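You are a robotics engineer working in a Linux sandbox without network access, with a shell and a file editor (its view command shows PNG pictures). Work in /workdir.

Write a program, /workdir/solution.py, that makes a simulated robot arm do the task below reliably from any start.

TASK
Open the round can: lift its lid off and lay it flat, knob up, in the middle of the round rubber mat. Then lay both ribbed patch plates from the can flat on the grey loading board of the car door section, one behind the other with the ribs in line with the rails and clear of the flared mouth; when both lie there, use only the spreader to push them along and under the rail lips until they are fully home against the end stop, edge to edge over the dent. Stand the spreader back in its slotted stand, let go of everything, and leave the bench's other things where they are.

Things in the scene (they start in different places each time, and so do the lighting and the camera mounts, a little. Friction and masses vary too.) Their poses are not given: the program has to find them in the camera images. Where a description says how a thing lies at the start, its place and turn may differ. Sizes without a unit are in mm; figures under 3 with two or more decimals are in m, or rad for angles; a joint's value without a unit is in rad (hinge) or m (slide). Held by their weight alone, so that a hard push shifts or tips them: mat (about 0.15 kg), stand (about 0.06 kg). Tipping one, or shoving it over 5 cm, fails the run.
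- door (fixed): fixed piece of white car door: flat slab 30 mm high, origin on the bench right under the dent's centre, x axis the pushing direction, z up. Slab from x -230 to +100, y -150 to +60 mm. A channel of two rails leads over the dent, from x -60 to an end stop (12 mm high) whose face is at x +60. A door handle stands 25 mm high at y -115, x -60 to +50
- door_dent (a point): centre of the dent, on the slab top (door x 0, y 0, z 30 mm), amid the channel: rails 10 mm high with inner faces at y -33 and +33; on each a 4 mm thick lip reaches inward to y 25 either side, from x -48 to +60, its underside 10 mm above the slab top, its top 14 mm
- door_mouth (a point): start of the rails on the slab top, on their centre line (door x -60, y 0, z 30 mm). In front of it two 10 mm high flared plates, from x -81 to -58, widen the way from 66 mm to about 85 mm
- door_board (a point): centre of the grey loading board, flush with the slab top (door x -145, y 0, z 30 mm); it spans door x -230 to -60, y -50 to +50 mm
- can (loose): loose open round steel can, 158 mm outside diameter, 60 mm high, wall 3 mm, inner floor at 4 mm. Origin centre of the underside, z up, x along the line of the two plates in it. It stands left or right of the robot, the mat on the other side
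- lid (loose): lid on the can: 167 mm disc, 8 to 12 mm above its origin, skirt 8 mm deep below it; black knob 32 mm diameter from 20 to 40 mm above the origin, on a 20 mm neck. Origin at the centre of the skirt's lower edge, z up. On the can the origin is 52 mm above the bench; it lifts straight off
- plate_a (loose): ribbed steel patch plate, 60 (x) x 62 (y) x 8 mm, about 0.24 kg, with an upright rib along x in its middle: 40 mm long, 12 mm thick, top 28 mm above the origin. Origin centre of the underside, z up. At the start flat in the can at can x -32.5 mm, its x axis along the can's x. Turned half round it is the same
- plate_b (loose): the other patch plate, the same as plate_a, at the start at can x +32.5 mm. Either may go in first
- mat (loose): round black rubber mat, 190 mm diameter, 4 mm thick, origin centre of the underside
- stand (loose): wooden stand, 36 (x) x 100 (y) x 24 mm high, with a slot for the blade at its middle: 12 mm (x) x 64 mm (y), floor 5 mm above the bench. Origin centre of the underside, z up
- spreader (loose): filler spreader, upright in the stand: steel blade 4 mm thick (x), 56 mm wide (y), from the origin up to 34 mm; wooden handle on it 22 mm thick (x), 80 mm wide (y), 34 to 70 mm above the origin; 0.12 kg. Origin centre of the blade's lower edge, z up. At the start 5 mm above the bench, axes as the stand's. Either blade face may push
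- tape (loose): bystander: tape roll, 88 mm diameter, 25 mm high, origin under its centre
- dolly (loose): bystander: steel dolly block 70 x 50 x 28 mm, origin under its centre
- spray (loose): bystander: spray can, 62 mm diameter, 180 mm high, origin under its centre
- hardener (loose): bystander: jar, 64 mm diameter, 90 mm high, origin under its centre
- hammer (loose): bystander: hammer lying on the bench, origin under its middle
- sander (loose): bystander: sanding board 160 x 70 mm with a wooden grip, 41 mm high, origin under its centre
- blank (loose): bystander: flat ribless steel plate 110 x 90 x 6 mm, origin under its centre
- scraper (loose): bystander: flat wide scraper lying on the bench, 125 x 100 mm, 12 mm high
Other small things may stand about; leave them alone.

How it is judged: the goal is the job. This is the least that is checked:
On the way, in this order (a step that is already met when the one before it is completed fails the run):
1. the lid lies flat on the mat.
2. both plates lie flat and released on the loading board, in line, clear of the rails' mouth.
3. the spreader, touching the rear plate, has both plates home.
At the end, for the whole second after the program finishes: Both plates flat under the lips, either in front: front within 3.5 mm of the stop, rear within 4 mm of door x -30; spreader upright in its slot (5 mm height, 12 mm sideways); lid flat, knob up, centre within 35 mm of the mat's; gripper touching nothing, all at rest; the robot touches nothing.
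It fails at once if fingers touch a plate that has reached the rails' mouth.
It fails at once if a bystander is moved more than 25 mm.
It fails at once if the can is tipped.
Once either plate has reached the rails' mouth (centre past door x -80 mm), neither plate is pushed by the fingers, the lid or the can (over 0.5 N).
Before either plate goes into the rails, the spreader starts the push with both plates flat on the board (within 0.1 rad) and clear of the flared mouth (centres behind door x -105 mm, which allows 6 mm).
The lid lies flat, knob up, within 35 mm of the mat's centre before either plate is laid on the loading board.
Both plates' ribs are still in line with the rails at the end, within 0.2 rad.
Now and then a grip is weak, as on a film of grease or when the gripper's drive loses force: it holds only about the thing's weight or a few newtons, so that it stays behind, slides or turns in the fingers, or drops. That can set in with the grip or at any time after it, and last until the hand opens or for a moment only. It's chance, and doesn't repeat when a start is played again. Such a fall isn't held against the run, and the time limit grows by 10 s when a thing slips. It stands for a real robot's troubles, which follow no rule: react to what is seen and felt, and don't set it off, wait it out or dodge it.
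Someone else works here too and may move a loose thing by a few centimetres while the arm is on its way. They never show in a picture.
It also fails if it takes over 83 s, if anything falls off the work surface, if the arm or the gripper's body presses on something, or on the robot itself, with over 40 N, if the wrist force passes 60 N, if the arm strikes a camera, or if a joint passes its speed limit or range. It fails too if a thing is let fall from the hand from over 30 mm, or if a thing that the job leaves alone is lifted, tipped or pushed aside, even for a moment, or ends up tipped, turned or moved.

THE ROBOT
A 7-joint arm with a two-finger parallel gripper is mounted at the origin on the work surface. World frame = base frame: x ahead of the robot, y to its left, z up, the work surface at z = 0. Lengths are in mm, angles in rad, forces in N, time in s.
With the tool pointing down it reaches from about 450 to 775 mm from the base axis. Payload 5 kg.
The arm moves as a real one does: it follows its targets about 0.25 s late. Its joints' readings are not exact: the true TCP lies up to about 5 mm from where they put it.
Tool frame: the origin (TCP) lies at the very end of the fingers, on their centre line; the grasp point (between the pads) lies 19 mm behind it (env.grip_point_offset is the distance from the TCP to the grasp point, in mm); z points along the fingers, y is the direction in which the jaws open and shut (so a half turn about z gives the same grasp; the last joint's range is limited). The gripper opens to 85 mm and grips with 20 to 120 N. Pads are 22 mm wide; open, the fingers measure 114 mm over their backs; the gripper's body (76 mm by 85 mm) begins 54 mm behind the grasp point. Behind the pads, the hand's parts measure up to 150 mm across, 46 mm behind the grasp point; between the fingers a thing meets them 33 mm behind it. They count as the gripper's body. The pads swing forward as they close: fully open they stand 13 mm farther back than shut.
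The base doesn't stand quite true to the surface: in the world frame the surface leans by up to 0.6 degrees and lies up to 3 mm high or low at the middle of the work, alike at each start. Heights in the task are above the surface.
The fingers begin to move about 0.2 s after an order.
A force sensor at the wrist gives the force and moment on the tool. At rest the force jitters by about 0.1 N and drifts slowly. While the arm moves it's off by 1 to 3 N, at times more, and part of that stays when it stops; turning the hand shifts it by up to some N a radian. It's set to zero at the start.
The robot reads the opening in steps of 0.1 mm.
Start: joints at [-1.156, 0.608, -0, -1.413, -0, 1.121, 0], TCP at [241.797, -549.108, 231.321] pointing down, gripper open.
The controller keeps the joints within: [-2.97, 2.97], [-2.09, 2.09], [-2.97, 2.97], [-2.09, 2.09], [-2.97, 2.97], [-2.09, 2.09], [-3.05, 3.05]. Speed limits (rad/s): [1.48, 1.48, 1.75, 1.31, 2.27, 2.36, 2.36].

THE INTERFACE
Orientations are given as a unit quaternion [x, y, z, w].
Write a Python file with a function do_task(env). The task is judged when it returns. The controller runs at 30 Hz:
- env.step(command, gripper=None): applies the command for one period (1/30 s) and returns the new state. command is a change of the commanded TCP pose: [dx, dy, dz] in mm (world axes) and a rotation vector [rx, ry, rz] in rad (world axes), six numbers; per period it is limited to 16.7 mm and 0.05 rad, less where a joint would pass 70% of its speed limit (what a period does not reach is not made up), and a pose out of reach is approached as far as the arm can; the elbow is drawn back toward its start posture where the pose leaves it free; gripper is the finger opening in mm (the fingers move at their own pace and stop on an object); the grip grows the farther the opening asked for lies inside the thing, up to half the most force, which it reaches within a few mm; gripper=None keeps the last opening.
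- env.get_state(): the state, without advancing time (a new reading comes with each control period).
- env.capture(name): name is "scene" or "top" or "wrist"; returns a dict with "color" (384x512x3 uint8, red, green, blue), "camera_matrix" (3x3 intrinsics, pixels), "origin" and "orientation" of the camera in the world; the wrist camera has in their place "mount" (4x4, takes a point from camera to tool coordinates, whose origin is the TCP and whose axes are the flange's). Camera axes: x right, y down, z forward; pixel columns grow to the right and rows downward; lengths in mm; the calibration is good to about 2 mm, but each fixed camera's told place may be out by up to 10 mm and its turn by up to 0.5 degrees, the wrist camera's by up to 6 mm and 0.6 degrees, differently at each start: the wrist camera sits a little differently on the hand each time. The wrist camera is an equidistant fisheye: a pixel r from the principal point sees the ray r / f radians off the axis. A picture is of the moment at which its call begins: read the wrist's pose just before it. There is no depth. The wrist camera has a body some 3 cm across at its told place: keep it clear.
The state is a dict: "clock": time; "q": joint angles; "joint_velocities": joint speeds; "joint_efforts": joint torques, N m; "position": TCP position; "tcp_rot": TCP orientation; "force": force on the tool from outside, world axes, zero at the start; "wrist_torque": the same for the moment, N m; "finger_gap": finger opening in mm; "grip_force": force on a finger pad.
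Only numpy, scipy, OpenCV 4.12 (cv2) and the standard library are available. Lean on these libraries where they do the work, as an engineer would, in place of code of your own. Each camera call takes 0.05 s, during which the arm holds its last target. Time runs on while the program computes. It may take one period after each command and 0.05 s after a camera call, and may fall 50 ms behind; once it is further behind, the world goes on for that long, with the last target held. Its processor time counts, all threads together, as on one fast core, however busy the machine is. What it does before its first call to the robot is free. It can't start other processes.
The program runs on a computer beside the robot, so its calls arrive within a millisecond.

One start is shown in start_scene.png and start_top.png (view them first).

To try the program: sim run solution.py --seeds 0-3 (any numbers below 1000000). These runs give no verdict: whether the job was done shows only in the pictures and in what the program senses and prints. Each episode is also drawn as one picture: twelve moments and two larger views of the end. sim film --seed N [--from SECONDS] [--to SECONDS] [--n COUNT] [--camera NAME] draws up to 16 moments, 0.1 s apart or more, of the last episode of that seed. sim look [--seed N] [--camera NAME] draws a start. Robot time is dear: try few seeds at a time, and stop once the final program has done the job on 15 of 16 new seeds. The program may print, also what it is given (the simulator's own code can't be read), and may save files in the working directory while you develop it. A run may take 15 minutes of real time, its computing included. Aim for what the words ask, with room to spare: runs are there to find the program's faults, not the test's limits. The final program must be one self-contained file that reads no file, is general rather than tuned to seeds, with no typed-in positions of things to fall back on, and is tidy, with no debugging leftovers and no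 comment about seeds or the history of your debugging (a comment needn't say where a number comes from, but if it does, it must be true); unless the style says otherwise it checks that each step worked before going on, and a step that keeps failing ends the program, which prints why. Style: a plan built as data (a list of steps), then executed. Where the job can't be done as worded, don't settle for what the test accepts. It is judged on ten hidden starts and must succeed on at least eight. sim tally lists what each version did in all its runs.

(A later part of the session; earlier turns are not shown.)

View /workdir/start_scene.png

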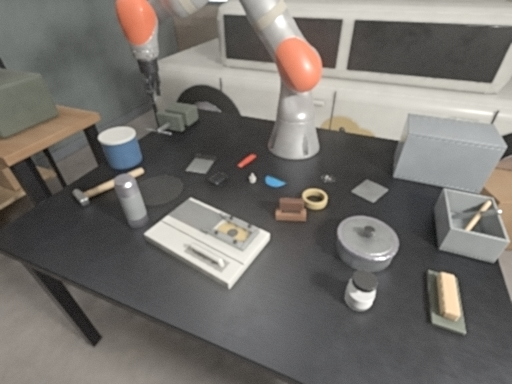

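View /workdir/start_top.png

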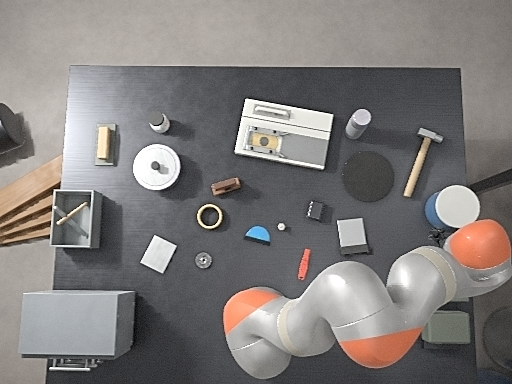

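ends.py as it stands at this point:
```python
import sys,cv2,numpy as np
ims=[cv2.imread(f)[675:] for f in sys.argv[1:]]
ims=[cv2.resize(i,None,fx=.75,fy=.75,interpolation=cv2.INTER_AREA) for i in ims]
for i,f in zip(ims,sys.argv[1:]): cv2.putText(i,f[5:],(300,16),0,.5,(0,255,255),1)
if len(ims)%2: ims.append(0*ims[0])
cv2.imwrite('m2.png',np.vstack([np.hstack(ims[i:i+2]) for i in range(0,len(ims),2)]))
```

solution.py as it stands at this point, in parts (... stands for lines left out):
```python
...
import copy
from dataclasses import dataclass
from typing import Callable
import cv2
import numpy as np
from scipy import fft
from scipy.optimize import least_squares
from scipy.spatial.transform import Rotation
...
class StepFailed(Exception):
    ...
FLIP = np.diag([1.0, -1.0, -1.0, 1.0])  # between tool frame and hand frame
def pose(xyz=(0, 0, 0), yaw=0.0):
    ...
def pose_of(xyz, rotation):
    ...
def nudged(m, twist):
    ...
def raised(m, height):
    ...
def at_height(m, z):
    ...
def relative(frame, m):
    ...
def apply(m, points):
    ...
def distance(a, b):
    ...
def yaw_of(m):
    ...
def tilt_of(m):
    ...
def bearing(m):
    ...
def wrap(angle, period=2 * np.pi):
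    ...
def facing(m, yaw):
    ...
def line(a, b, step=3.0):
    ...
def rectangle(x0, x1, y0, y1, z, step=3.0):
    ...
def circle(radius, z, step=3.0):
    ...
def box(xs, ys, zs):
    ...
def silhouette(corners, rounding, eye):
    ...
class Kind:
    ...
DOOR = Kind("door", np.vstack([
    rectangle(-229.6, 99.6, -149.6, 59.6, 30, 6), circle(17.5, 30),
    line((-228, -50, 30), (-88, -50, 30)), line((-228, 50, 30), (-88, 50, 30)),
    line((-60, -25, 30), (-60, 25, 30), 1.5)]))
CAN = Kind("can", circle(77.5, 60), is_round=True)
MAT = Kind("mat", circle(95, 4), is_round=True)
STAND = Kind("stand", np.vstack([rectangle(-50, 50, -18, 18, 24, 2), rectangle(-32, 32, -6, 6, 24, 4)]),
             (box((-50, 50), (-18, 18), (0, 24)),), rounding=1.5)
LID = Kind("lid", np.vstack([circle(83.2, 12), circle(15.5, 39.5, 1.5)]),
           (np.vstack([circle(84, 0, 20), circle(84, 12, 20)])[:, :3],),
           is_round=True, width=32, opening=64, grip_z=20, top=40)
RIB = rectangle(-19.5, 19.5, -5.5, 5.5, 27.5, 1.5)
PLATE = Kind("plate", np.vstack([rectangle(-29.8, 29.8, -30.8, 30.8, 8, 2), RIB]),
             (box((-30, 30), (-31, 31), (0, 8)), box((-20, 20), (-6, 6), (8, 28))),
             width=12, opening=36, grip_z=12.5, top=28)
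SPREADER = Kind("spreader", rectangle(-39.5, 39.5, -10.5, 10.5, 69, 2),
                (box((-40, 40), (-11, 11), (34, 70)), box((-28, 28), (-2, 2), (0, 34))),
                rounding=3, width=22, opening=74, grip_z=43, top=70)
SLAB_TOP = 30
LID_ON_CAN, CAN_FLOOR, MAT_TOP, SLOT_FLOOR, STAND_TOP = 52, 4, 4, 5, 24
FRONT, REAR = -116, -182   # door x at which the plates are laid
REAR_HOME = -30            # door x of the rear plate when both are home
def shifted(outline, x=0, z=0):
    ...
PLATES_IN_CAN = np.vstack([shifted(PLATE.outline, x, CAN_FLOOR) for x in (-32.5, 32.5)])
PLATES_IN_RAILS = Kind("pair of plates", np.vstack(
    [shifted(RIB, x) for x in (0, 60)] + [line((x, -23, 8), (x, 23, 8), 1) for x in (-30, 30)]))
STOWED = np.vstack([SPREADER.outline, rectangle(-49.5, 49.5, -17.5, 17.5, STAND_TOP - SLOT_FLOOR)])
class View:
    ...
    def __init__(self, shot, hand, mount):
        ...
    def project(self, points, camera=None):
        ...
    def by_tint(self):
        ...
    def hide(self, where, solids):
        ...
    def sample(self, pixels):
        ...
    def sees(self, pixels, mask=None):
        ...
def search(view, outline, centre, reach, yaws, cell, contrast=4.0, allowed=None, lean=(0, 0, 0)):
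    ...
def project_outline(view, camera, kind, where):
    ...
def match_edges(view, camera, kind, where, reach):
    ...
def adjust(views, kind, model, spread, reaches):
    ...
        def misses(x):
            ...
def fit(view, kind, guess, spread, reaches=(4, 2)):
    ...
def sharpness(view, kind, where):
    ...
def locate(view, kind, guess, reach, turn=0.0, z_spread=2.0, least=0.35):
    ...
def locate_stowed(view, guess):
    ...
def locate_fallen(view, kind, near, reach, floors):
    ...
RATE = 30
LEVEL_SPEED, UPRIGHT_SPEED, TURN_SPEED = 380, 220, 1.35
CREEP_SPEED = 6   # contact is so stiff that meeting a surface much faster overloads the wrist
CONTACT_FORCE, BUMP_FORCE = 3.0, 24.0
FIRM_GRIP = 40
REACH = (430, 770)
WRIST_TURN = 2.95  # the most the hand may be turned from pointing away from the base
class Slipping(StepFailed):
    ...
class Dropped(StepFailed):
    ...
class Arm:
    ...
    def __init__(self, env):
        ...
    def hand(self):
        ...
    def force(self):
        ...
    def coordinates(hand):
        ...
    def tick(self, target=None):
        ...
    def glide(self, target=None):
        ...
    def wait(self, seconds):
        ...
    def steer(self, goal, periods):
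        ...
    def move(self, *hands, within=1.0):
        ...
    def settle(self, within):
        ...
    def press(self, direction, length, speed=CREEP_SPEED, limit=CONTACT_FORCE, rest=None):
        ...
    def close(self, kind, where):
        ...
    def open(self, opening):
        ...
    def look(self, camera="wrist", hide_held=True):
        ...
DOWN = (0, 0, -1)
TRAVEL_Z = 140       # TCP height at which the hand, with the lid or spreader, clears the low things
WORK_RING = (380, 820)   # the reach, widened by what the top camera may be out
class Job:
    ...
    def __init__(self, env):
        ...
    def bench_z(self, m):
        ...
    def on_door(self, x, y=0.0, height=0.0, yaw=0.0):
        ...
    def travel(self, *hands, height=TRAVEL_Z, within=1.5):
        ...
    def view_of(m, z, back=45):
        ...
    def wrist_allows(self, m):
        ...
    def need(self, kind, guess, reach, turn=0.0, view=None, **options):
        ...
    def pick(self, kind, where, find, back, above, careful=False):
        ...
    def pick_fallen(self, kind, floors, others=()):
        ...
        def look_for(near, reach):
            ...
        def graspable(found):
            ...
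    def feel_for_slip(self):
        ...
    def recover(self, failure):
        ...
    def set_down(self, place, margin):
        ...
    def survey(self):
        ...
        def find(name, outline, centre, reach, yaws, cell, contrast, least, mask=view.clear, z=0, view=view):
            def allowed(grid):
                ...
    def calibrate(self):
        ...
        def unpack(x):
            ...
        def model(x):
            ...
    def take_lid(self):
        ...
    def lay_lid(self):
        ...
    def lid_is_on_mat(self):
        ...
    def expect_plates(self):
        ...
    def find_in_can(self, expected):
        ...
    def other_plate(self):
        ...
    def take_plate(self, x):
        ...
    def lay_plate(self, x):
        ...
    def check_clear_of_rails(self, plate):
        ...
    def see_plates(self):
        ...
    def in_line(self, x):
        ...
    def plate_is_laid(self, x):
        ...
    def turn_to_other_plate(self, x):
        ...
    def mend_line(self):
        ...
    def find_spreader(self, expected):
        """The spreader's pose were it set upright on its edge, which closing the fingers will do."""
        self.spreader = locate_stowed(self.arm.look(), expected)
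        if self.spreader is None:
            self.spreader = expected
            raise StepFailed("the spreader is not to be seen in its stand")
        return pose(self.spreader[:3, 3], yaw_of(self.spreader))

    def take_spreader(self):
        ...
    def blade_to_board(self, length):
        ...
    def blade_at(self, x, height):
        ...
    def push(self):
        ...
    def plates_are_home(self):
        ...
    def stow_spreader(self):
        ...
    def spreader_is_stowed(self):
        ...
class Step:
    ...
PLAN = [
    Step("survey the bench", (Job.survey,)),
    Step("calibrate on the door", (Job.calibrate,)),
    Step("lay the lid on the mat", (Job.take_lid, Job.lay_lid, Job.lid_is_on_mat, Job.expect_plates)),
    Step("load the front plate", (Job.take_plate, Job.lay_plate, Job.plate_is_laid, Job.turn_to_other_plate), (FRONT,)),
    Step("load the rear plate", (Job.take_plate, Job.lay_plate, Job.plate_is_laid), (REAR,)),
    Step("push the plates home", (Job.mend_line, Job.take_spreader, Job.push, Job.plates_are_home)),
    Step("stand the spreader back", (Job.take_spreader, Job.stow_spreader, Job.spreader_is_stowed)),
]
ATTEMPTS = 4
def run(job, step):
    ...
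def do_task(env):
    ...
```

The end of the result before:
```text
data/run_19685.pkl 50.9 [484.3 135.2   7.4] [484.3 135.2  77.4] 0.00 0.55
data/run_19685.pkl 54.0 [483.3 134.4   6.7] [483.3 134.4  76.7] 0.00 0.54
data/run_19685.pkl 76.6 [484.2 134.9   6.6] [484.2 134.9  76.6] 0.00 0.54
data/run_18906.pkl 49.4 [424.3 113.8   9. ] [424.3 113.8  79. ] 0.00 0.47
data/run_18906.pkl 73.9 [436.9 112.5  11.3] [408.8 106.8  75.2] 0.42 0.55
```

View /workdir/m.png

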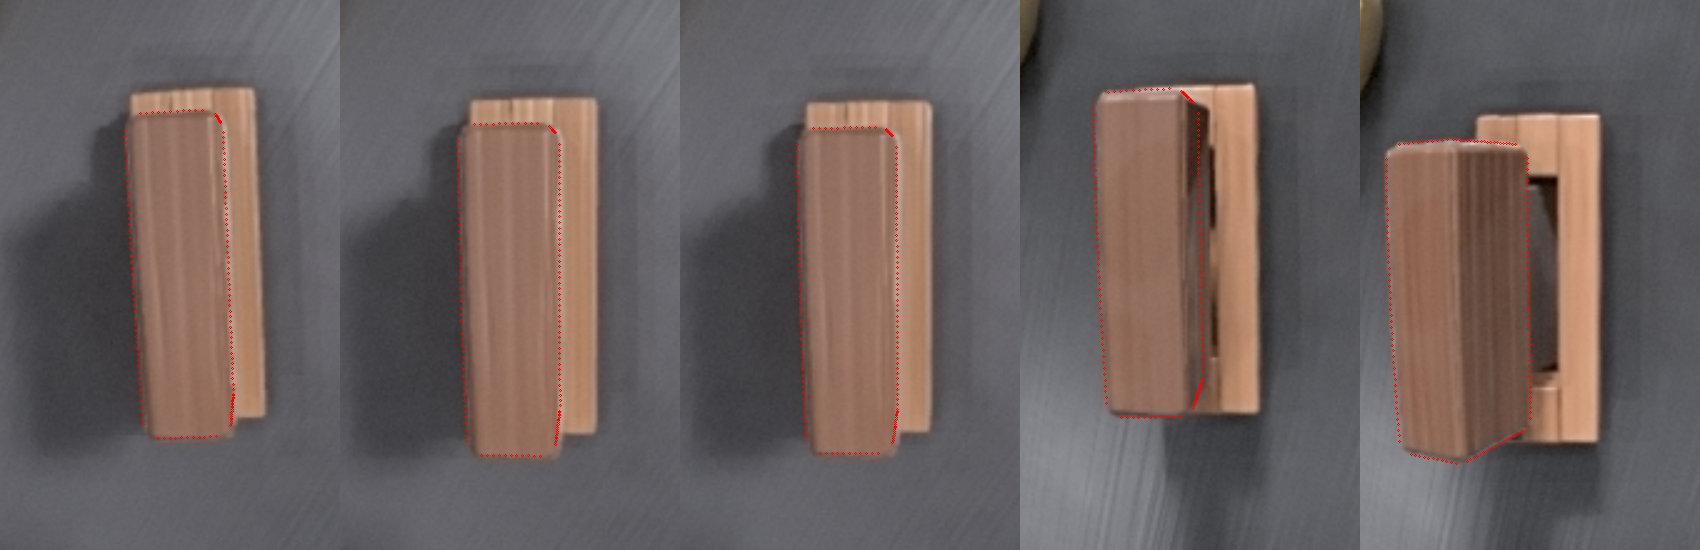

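```bash
cd /workdir; python3 - <<'E'
s=open('solution.py').read()
a='''        return pose(self.spreader[:3, 3], yaw_of(self.spreader))
'''
assert a in s
s=s.replace(a,'''        x, y, _ = apply(self.spreader, (0, 0, STAND_TOP - SLOT_FLOOR))
        return pose((x, y, self.spreader[2, 3]), yaw_of(self.spreader))
''').replace("The spreader's pose were it set upright on its edge, which closing the fingers will do.","The spreader's pose were it set upright in the slot's mouth, as closing the fingers will do.")
open('solution.py','w').write(s)
E
rm data/run_*; (cat solution.py hooks.py; cat <<'E'
INJECT=[(4,6.5,22.1,99)]
_sd=Job.set_down;_once=[1]
def _crooked(self,place,margin):
    if self.arm.held is SPREADER and _once:
        _once.pop();place=nudged(place,(0,1,0,.12,0,0))
    _sd(self,place,margin)
Job.set_down=_crooked
E
) > dev.py; sim run dev.py --seeds 14; grep -v "search\|fit plate" data/run_*.txt | cut -c1-150 | sed -n '/take_spreader/,$p' | awk '!/fit spreader/'
```

```text
seed 14: ran (71.98 s, 0.57 s of it while the program computed)
  peaks (forces smoothed over 0.04 s; joint_speed as a share of its limit): {'wrist_N': 18.42, 'joint_speed': 0.7}
  printed:
    job done
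    tag 19324 t=70.4
seed 14 drawn, picture: /workdir/pics/film_21_14.png
1 run
 42.5 take_spreader ()
 47.2    close -> None [442.3 -93.3  53.6] [ -0.    0.  111.5] F [-1.   0.6  8.6] gap 20.9 grip 58 []
 47.2 push ()
 49.7    feel_for_slip -> 5.5927966228791774 [720.5 -55.2 121.5] [0.  0.  8.5] F [ 0.3 -0.  -1.4] gap 20.9 grip 59 []
 51.7    press -> True [721.8 -54.7  82. ] [-0.   0.   8.1] F [ 0.   0.1 -1.5] gap 20.9 grip 59 [np.float64(13.592796622879177)]
 54.2    press -> True [715.9 -13.3  85.2] [-0.   0.   8.1] F [ 0.1  0.2 -0.8] gap 22.1 grip 0 [5]
 54.9    close -> None [716.1 -13.4  85.3] [-0.  -0.   8.1] F [0.2 0.2 3.8] gap 20.8 grip 60 []
 58.2    press -> False [700.4  96.9  88.6] [-0.  -0.   8.1] F [ 0.2 -0.6 -1.1] gap 20.8 grip 59 [np.float64(113.3062076745054), 42, 10]
 59.3    press -> True [699.5 102.5  88.6] [-0.  -0.   8.1] F [-0.  -1.2 -1.2] gap 20.8 grip 59 [9, 10, 10]
 59.4 plates_are_home ()
 61.2    fit pair of plates [695.7 134.3  36.8] [-0.   0.  97.8] sup 0.84 inhand [ 57.8  -7.  -89.7] [-0.   0.  89.7]
 61.2 take_spreader ()
 61.2 stow_spreader ()
 63.7    fit stand [442.9 -93.2   5.2] [ -0.   -0.  111.5] sup 1.00 inhand [  79.3    0.1 -119.9] [-0.   0.   0.3]
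 63.7    feel_for_slip -> 3.5 [ 471.7 -167.3  125. ] [  0.   -0.  111.4] F [ 0.1 -0.1 -1.2] gap 20.8 grip 59 []
 66.3    press -> False [442.8 -93.4  74.8] [ -0.   -0.  111.5] F [ 0.  -0.  -1.3] gap 20.8 grip 59 [7.0]
 68.4    press -> True [447.3 -91.7  57.4] [  6.9  -0.  111.5] F [ 0.1  0.1 -1.4] gap 20.8 grip 59 [9.5]
 69.5 spreader_is_stowed ()
 70.4 end
```

```bash
cd /workdir; python3 ends.py pics/film_21_14.png pics/film_20_13.png; sed -n '/^# -* the job/,$p' solution.py
```

View /workdir/m2.png

```text
# ---------------------------------------------------------------- the job

DOWN = (0, 0, -1)
TRAVEL_Z = 140       # TCP height at which the hand, with the lid or spreader, clears the low things
WORK_RING = (380, 820)   # the reach, widened by what the top camera may be out


class Job:
    """The actions and checks of the plan, and what they know about the scene."""

    def __init__(self, env):
        self.arm = Arm(env)
        self.door = self.can = self.plate = self.lid = self.mat = self.stand = self.spreader = None
        self.laid = {}      # door x of a place on the board -> pose of the plate there
        self.astray = {}    # name of a thing -> where it was lost
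        self.top_shift = None   # from the top camera's picture of the bench to the arm's
        self.blade_x = None     # door x that the blade has pushed to

    # -- helpers

    def bench_z(self, m):
        """Height of the bench under a pose, from the door's plane."""
        return self.door[2, 3] - self.door[:2, 2] @ (m[:2, 3] - self.door[:2, 3]) / self.door[2, 2]

    def on_door(self, x, y=0.0, height=0.0, yaw=0.0):
        """Level pose at a height above the slab top, given in door coordinates."""
        return pose(apply(self.door, (x, y, SLAB_TOP + height)), yaw_of(self.door) + yaw)

    def travel(self, *hands, height=TRAVEL_Z, within=1.5):
        """Straight up to `height`, across at that height or more, then down to the last pose."""
        here = self.arm.hand
        way = [at_height(m, max(height, m[2, 3])) for m in hands]
        if here[2, 3] < height - 25:
            way.insert(0, at_height(here, height))
        if hands[-1][2, 3] < height:
            way.append(hands[-1])
        self.arm.move(*way, within=within)

    @staticmethod
    def view_of(m, z, back=45):
        """Hand pose within reach, at height z, from which the wrist camera looks down on m."""
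        hand = at_height(pose(m[:3, 3], yaw_of(m)) @ pose((-back, 0, 0)), z)
        radius = np.hypot(*hand[:2, 3])
        hand[:2, 3] *= np.clip(radius, *REACH) / radius
        return hand

    def wrist_allows(self, m):
        """m, or m turned half round if the wrist cannot turn that far."""
        already_turned = np.cos(yaw_of(m) - self.arm.target[3]) > 0.9
        too_far = abs(wrap(yaw_of(m) - bearing(m))) > WRIST_TURN + 0.05 * already_turned
        return m @ pose(yaw=np.pi) if too_far else m

    def need(self, kind, guess, reach, turn=0.0, view=None, **options):
        found = locate(view or self.arm.look(), kind, guess, reach, turn, **options)
        if found is None:
            raise StepFailed(f"the {kind.name} is not to be seen")
        return found

    def pick(self, kind, where, find, back, above, careful=False):
        """Hover by a thing until `find` sees it where it was expected, then grip it."""
        arm = self.arm
        arm.opening = kind.opening
        for i in range(4):
            hover = self.view_of(where, where[2, 3] + above, back)
            if i == 0 and distance(arm.hand, hover) > 70:
                self.travel(hover, within=3)
            else:
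                arm.move(hover, within=3)
            before, where = where, find(where)
            if distance(before, where) < 16 and abs(wrap(yaw_of(where) - yaw_of(before))) < 0.25:
                break
        else:
            raise StepFailed(f"the {kind.name} does not stay put")
        over = where @ pose((0, 0, above - 12))
        arm.move(over, over, where @ pose((0, 0, kind.grip_z + 6 * careful)), within=1.5)
        if careful and arm.press(-where[:3, 2], 6):
            arm.move(arm.hand @ pose((0, 0, 3)))
        arm.close(kind, where)
        return where

    def pick_fallen(self, kind, floors, others=()):
        """Find and grip a thing that has fallen, with no regard to the `others`, which are plates."""
        arm, lost = self.arm, self.astray[kind.name]
        arm.opening = kind.opening

        def look_for(near, reach):
            view = arm.look()
            for plate in others:
                view.hide(plate, PLATE.solids)
            return locate_fallen(view, kind, near, reach, [self.bench_z(near) + floor for floor in floors])

        def graspable(found):
            if found is None:
                raise StepFailed(f"the fallen {kind.name} is not to be seen, or not the right way up")
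            if kind is PLATE:
                self.check_clear_of_rails(found)
            return self.wrist_allows(found)

        for z, reach in ((175, 110), (280, 200)):
            self.travel(self.view_of(lost, z), height=120, within=3)
            where = look_for(lost, reach)
            if where is not None:
                break
        self.pick(kind, graspable(where), lambda m: graspable(look_for(m, 25)), 15, 90, careful=True)
        del self.astray[kind.name]
        if tilt_of(arm.hand) > 0.05:
            clear = at_height(arm.hand, TRAVEL_Z + 25)
            arm.move(clear, pose(clear[:3, 3], yaw_of(clear)), within=5)

    def feel_for_slip(self):
        """Check how the held thing sits in the fingers; returns the margin to set it down with."""
        arm = self.arm
        view = arm.look(hide_held=False)
        sideways, roll = (2, 0.03) if arm.held is LID else (1.2, 0.005)
        expected = view.hand @ arm.in_hand
        found, support = fit(view, arm.held, expected, (2, sideways, 1.5, roll, 0.02, 0.01), (3, 2))
        sunk = expected[2, 3] - found[2, 3]
        tries = [fit(view, arm.held, raised(expected, -slide), (3, sideways, 3, roll, 0.06, 0.01), (5, 2))
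                 for slide in (0, 5, 10, 16)]
        best, best_support = max(tries, key=lambda t: sharpness(view, arm.held, t[0]))
        as_good = sharpness(view, arm.held, found) > sharpness(view, arm.held, best) - 0.06
        if support > 0.7 and as_good and abs(sunk) < 4:
            arm.in_hand[:2, 3] = relative(view.hand, found)[:2, 3]
            return max(3.5, sunk + 2)
        if best_support > 0.6:
            best = relative(view.hand, best)
            arm.in_hand = best if tilt_of(best) > 0.08 else pose(best[:3, 3], yaw_of(arm.in_hand))
        return max(8, arm.held.top + arm.in_hand[2, 3])   # it may hang by the very fingertips

    def recover(self, failure):
        """Free the hand after a slip, and remember where a dropped thing was lost."""
        arm, kind = self.arm, self.arm.held
        if isinstance(failure, Dropped):
            self.astray[kind.name] = arm.hand @ arm.in_hand
        if isinstance(failure, (Dropped, Slipping)):
            arm.held, arm.opening = None, kind.opening
            arm.steer(np.r_[arm.hand[:3, 3], arm.target[3:]], 10)

    def set_down(self, place, margin):
        """Lower the held thing onto `place` until the wrist feels it land, and let go."""
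        arm = self.arm
        hand = place @ np.linalg.inv(arm.in_hand)
        arm.move(at_height(hand, min(hand[2, 3] + margin + 20, arm.target[2])), raised(hand, margin), within=1.0)
        arm.press(DOWN, margin + 6)
        kind = arm.held
        if kind is SPREADER:   # let it come to rest on its narrow edge while the pads still fence it in
            arm.held, arm.opening = None, kind.width + 2.5
            arm.wait(0.5)
        arm.open(kind.opening)

    # -- finding the way

    def survey(self):
        view = self.arm.look("top")
        colours = cv2.cvtColor(cv2.GaussianBlur(view.rgb, (0, 0), 1.5), cv2.COLOR_RGB2HSV)
        wood = cv2.dilate(cv2.inRange(colours, (5, 55, 40), (13, 150, 210)), np.ones((3, 3), np.uint8))
        grey = view.channels[..., 0]
        mean = cv2.blur(grey, (27, 27))
        plain = cv2.blur(grey ** 2, (27, 27)) - mean ** 2 < 12 ** 2
        dark = np.uint8(plain & (mean < 160))

        def find(name, outline, centre, reach, yaws, cell, contrast, least, mask=view.clear, z=0, view=view):
            def allowed(grid):
                radius = np.hypot(grid[..., 0], grid[..., 1])
                return ((radius > WORK_RING[0]) & (radius < WORK_RING[1])
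                        & view.sees(view.project(grid + (0, 0, z)), mask))
            found, score = search(view, outline, centre, reach, yaws, cell, contrast, allowed)
            if score < least:
                raise StepFailed(f"the top camera does not see the {name}")
            return found

        middle = np.mean(WORK_RING)
        self.door = find("door", DOOR.outline, (middle, 0, 0), 320, np.arange(0, 2 * np.pi, 0.05), 5, 15, 0.45)
        self.lid = find("lid", LID.outline, (middle - 150, 0, LID_ON_CAN), 580, [0], 3, 10, 0.5)
        side = -np.sign(self.lid[1, 3])
        self.mat = find("mat", MAT.outline, (middle - 120, side * 380, 0), 290, [0], 4, 2, 0.3, dark,
                        view=view.by_tint())
        self.spreader = find("spreader", STOWED, (middle - 100, 0, SLOT_FLOOR), 300,
                             np.arange(0, np.pi, 0.1), 3, 10, 0.2, wood, 40)

    def calibrate(self):
        """Fit the wrist camera's mount and the door's pose to three views and one touch."""
        arm, from_top = self.arm, self.door
        first = self.on_door(-150, -20, 85, -np.pi)
        arm.move(at_height(self.on_door(-260, 60, yaw=-np.pi), arm.hand[2, 3]), first, within=1.5)
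        views = [arm.look()]
        self.door, score = search(views[0], DOOR.outline, self.door[:3, 3], 50,
                                  yaw_of(self.door) + np.arange(-0.06, 0.061, 0.02), 2)
        arm.opening = 0
        for hand in (self.on_door(-60, 0, 65, -np.pi / 2), self.on_door(-190, 0, 22, -np.pi / 2)):
            arm.move(hand, within=0.8)
            views.append(arm.look())
        door, mount = self.door, arm.mount

        def unpack(x):
            return nudged(door, x[:6]), pose((x[6], x[7], 0)) @ nudged(mount, np.r_[0, 0, 0, x[8:]])

        def model(x):
            where, fitted = unpack(x)
            return where, [view.hand @ fitted for view in views]

        x, support = adjust(views, DOOR, model, (8, 8, 8, .01, .01, .02, 4, 4, .007, .007, .007), (16, 8, 4, 2))
        if support < 0.55:
            raise StepFailed("the wrist camera's views of the door do not agree")
        self.door, fitted = unpack(x)
        board = self.on_door(-190, 0, 0, -np.pi / 2)
        arm.move(raised(board, 7.5), within=0.6)
        if not arm.press(DOWN, 16):
            raise StepFailed("the fingers did not find the door")
        offset = arm.target[2] - board[2, 3]
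        self.door, arm.mount = raised(self.door, offset), raised(fitted, offset)

        shift = pose(np.r_[(self.on_door(-65, -45)[:2, 3] - apply(from_top, (-65, -45, SLAB_TOP))[:2]), 0])
        self.top_shift = shift
        self.lid, self.mat, self.spreader = (raised(shift @ m, self.bench_z(m))
                                             for m in (self.lid, self.mat, self.spreader))

    # -- the lid

    def take_lid(self):
        if self.arm.held is LID:
            return
        if LID.name in self.astray:
            return self.pick_fallen(LID, (0, MAT_TOP, SLAB_TOP, LID_ON_CAN))
        lid = pose(self.lid[:3, 3], bearing(self.lid))
        self.lid = self.pick(LID, lid, lambda m: self.need(LID, m, 70, z_spread=4), 5, 65)
        if self.can is None:
            self.can = raised(self.lid, -LID_ON_CAN)

    def lay_lid(self):
        arm = self.arm
        # The camera is turned away from the far side of the bench, where the tall things stand.
        mat = pose(self.mat[:3, 3], bearing(self.mat) + 0.8 * np.sign(self.mat[1, 3]))
        for back in (55, 95):   # the lid hides what is right under it
            self.travel(self.view_of(mat, TRAVEL_Z, back))
            seen = locate(arm.look(), MAT, mat, 60, z_spread=1.5, least=0.15)
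            if seen is not None:
                mat = seen
                break
        margin = self.feel_for_slip() + 2
        self.mat, self.lid = mat, raised(mat, MAT_TOP)
        arm.move(at_height(mat, TRAVEL_Z - 30), within=0)
        self.set_down(self.lid, margin)

    def lid_is_on_mat(self):
        self.travel(self.view_of(self.lid, 120, 20), height=100, within=4)
        view = self.arm.look()
        self.lid = self.need(LID, self.lid, 50, view=view, z_spread=3)
        view.hide(self.lid, LID.solids)
        mat = locate(view, MAT, self.mat, 50, z_spread=1, least=0.2)
        if mat is not None:
            self.mat = mat
        if distance(self.lid, self.mat) > 18:
            raise StepFailed("the lid is off the middle of the mat")

    # -- the plates

    def expect_plates(self):
        """Guess from the top camera how the plates lie in the can, to arrive turned the right way."""
        centre = relative(self.top_shift, self.can)[:3, 3]
        pair, _ = search(self.arm.look("top"), PLATES_IN_CAN, centre, 12, np.arange(0, np.pi, 0.08), 2.5, 8)
        self.can = facing(pose(self.can[:3, 3], yaw_of(pair)), bearing(self.can) - np.pi / 2)
        self.plate = self.can @ pose((-32.5, 0, CAN_FLOOR))

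    def find_in_can(self, expected):
        """A plate in the can, turned so that the camera will be over the can, clear of what is beside it."""
        view = self.arm.look()
        can = self.need(CAN, self.can, 60, view=view, z_spread=0.2)
        floor = raised(can, CAN_FLOOR)
        expected = can @ relative(self.can, expected)
        self.can = can
        plate = locate(view, PLATE, expected, 14, 0.3, z_spread=0.5, least=0.55)
        if plate is None:
            plate = locate(view, PLATE, floor, 48, np.pi / 2, z_spread=0.5, least=0.5)
        if plate is None:
            self.astray[PLATE.name] = floor
            raise StepFailed("no plate lies flat in the can")
        inward = can[:2, 3] - plate[:2, 3]
        return self.wrist_allows(facing(plate, np.arctan2(inward[1], inward[0])))

    def other_plate(self):
        """The place in the can across from the plate last gripped there, facing the can's middle."""
        centre, last = self.can[:3, 3], self.plate[:3, 3]
        return pose((*(2 * centre - last)[:2], last[2]), np.arctan2(*(last - centre)[1::-1]))

    def take_plate(self, x):
        if self.arm.held is PLATE:
            return
        if x in self.laid:
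            self.astray[PLATE.name] = self.laid.pop(x)
        if PLATE.name in self.astray:
            others = list(self.laid.values()) or [self.other_plate()]
            return self.pick_fallen(PLATE, (0, CAN_FLOOR, SLAB_TOP), others)
        self.plate = self.pick(PLATE, self.wrist_allows(self.plate), self.find_in_can, 5, 78)

    def lay_plate(self, x):
        arm = self.arm
        place = self.on_door(x)   # with the camera over the door, not behind it
        if x == FRONT:            # far enough in for either way round: turn toward the next grip
            turns = [wrap(yaw_of(m) - bearing(m)) for m in (arm.hand, self.other_plate())]
            place = facing(place, np.mean(turns) + bearing(place))
        way = []
        if relative(self.door, arm.hand)[0, 3] > -60:   # round the rails, not over them
            way.append(pose(self.on_door(-90, 100)[:3, 3], yaw_of(place)))
        self.travel(*way, raised(place, 55), height=118)
        self.set_down(place, self.feel_for_slip())
        self.laid[x] = place

    def check_clear_of_rails(self, plate):
        x, y, z = relative(self.door, plate)[:3, 3]
        if -85 < x < 70 and abs(y) < 50 and z > SLAB_TOP - 10:
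            raise StepFailed("a plate lies at the rails, where the fingers may not touch it")

    def see_plates(self):
        view = self.arm.look()
        for x, plate in self.laid.items():
            seen = locate(view, PLATE, plate, 32, 0.5, z_spread=0.5)
            if seen is None:
                raise StepFailed("a plate does not lie flat where it was laid")
            self.laid[x] = seen

    def in_line(self, x):
        error = relative(self.on_door(x), self.laid[x])
        return abs(error[0, 3]) < 5 and abs(error[1, 3]) < 5 and abs(wrap(yaw_of(error), np.pi)) < 0.08

    def plate_is_laid(self, x):
        place = self.laid[x]
        self.arm.move(raised(place, 50), self.view_of(place, place[2, 3] + 85, 15 if x == FRONT else -5), within=4)
        self.see_plates()
        if not self.in_line(x):
            raise StepFailed("the plate is out of line on the board")

    def turn_to_other_plate(self, x):
        self.plate = self.other_plate()

    def mend_line(self):
        """Lay a plate again if it has been moved since it was laid."""
        for x in (FRONT, REAR):
            if self.blade_x is None and (x not in self.laid or not self.in_line(x)):
                if self.arm.held is SPREADER:
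                    self.stow_spreader()
                self.take_plate(x)
                self.lay_plate(x)
                self.plate_is_laid(x)

    # -- the spreader

    def find_spreader(self, expected):
        """The spreader's pose were it set upright in the slot's mouth, as closing the fingers will do."""
        self.spreader = locate_stowed(self.arm.look(), expected)
        if self.spreader is None:
            self.spreader = expected
            raise StepFailed("the spreader is not to be seen in its stand")
        x, y, _ = apply(self.spreader, (0, 0, STAND_TOP - SLOT_FLOOR))
        return pose((x, y, self.spreader[2, 3]), yaw_of(self.spreader))

    def take_spreader(self):
        if self.arm.held is SPREADER:
            return
        self.spreader = self.pick(SPREADER, facing(self.spreader, self.arm.target[3]), self.find_spreader, 55, 110)
        self.stand = raised(self.spreader, -SLOT_FLOOR)

    def blade_to_board(self, length):
        """Lower the blade onto the board, which tells how far it reaches below the fingers."""
        arm = self.arm
        felt = arm.press(DOWN, length)
        if not felt and arm.state["grip_force"] > FIRM_GRIP:
            raise StepFailed("the blade did not find the board")
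        if arm.state["grip_force"] < FIRM_GRIP:
            blade = arm.hand @ arm.in_hand
            arm.open(SPREADER.width + 10)
            arm.close(SPREADER, blade)
        above = relative(self.door, arm.hand @ arm.in_hand)[2, 3] - SLAB_TOP
        arm.in_hand = raised(arm.in_hand, -above)
        arm.resting_z = None

    def blade_at(self, x, height):
        """Hand pose that puts the blade across the channel's middle line."""
        return self.on_door(x, 0, height, -np.pi / 2) @ np.linalg.inv(self.arm.in_hand)

    def push(self):
        arm, along = self.arm, self.door[:3, 0]
        x = REAR - 38 if self.blade_x is None else self.blade_x - 8
        self.travel(self.on_door(x, 0, 85, -np.pi / 2), height=125)
        margin = self.feel_for_slip() + 1
        if self.blade_x is None:
            self.see_plates()
            if not (self.in_line(FRONT) and self.in_line(REAR)):
                raise StepFailed("the plates are no longer in line")
        arm.move(self.blade_at(x, margin), within=1)
        self.blade_to_board(margin + 7)
        end = REAR_HOME - 32
        for _ in range(3):
            arm.move(self.blade_at(x, 3), within=1.2)
            arm.resting_z, rest = arm.hand[2, 3] + 5, arm.force
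            try:
                arm.press(along, max(end - 3 - x, 0), 42, 10, rest)
                arm.press(along, 9, 10, 10, rest)
                arm.resting_z = None
                weak = False
            except Slipping:
                arm.steer(np.r_[arm.hand[:3, 3], arm.target[3:]], 8)
                weak = True
            self.blade_x = relative(self.door, arm.hand @ arm.in_hand)[0, 3]
            x = self.blade_x - 5
            arm.move(self.blade_at(x, 3), within=0)
            if weak:
                self.blade_to_board(5)
            elif self.blade_x > end - 3:
                return
        raise StepFailed("the plates stick in the rails")

    def plates_are_home(self):
        self.travel(self.on_door(-20, 60, 90, -np.pi / 2), height=120, within=4)
        found = self.need(PLATES_IN_RAILS, self.on_door(REAR_HOME), 20, z_spread=0.3)
        if abs(relative(self.door, found)[0, 3] - REAR_HOME) > 2.5:
            raise StepFailed("the plates are not home")

    def stow_spreader(self):
        arm = self.arm
        self.travel(self.view_of(self.stand, 125, 80), height=125, within=0.8)
        self.stand = self.need(STAND, self.stand, 55, 0.4, z_spread=1)
        margin = min(self.feel_for_slip(), 8)
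        depth = STAND_TOP - SLOT_FLOOR
        arm.move(raised(self.stand, SLOT_FLOOR + depth + 25) @ np.linalg.inv(arm.in_hand), within=0)
        for along_slot in (0, 4, -4):
            self.spreader = self.stand @ pose((along_slot, 0, SLOT_FLOOR))
            arm.move(raised(self.spreader, depth + margin) @ np.linalg.inv(arm.in_hand), within=0.7)
            if not arm.press(DOWN, 2 * margin):
                return self.set_down(self.spreader, margin)
        raise StepFailed("the blade does not go into the slot")

    def spreader_is_stowed(self):
        arm, placed = self.arm, self.spreader
        arm.move(raised(arm.hand, 50), self.view_of(placed, placed[2, 3] + 110, 55), within=3)
        self.find_spreader(placed)
        along, sideways, _ = apply(relative(placed, self.spreader), (0, 0, SPREADER.top))
        if abs(sideways) > 5 or abs(along) > 9:
            raise StepFailed("the spreader leans in its stand")


# ---------------------------------------------------------------- the plan

@dataclass(frozen=True)
class Step:
    name: str
    actions: tuple[Callable, ...]
    args: tuple = ()


PLAN = [
    Step("survey the bench", (Job.survey,)),
    Step("calibrate on the door", (Job.calibrate,)),
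    Step("lay the lid on the mat", (Job.take_lid, Job.lay_lid, Job.lid_is_on_mat, Job.expect_plates)),
    Step("load the front plate", (Job.take_plate, Job.lay_plate, Job.plate_is_laid, Job.turn_to_other_plate), (FRONT,)),
    Step("load the rear plate", (Job.take_plate, Job.lay_plate, Job.plate_is_laid), (REAR,)),
    Step("push the plates home", (Job.mend_line, Job.take_spreader, Job.push, Job.plates_are_home)),
    Step("stand the spreader back", (Job.take_spreader, Job.stow_spreader, Job.spreader_is_stowed)),
]


ATTEMPTS = 4


def run(job, step):
    """Do a step, starting it over after a failure. Returns why it kept failing, or None."""
    for _ in range(ATTEMPTS):
        try:
            for action in step.actions:
                action(job, *step.args)
            return None
        except StepFailed as failure:
            why = failure
            print(f"{step.name}: {why}")
            job.recover(failure)
    return why


def do_task(env):
    job = Job(env)
    for step in PLAN:
        why = run(job, step)
        if why:
            print(f"gave up trying to {step.name}: {why}")
            return
    print("job done")
```

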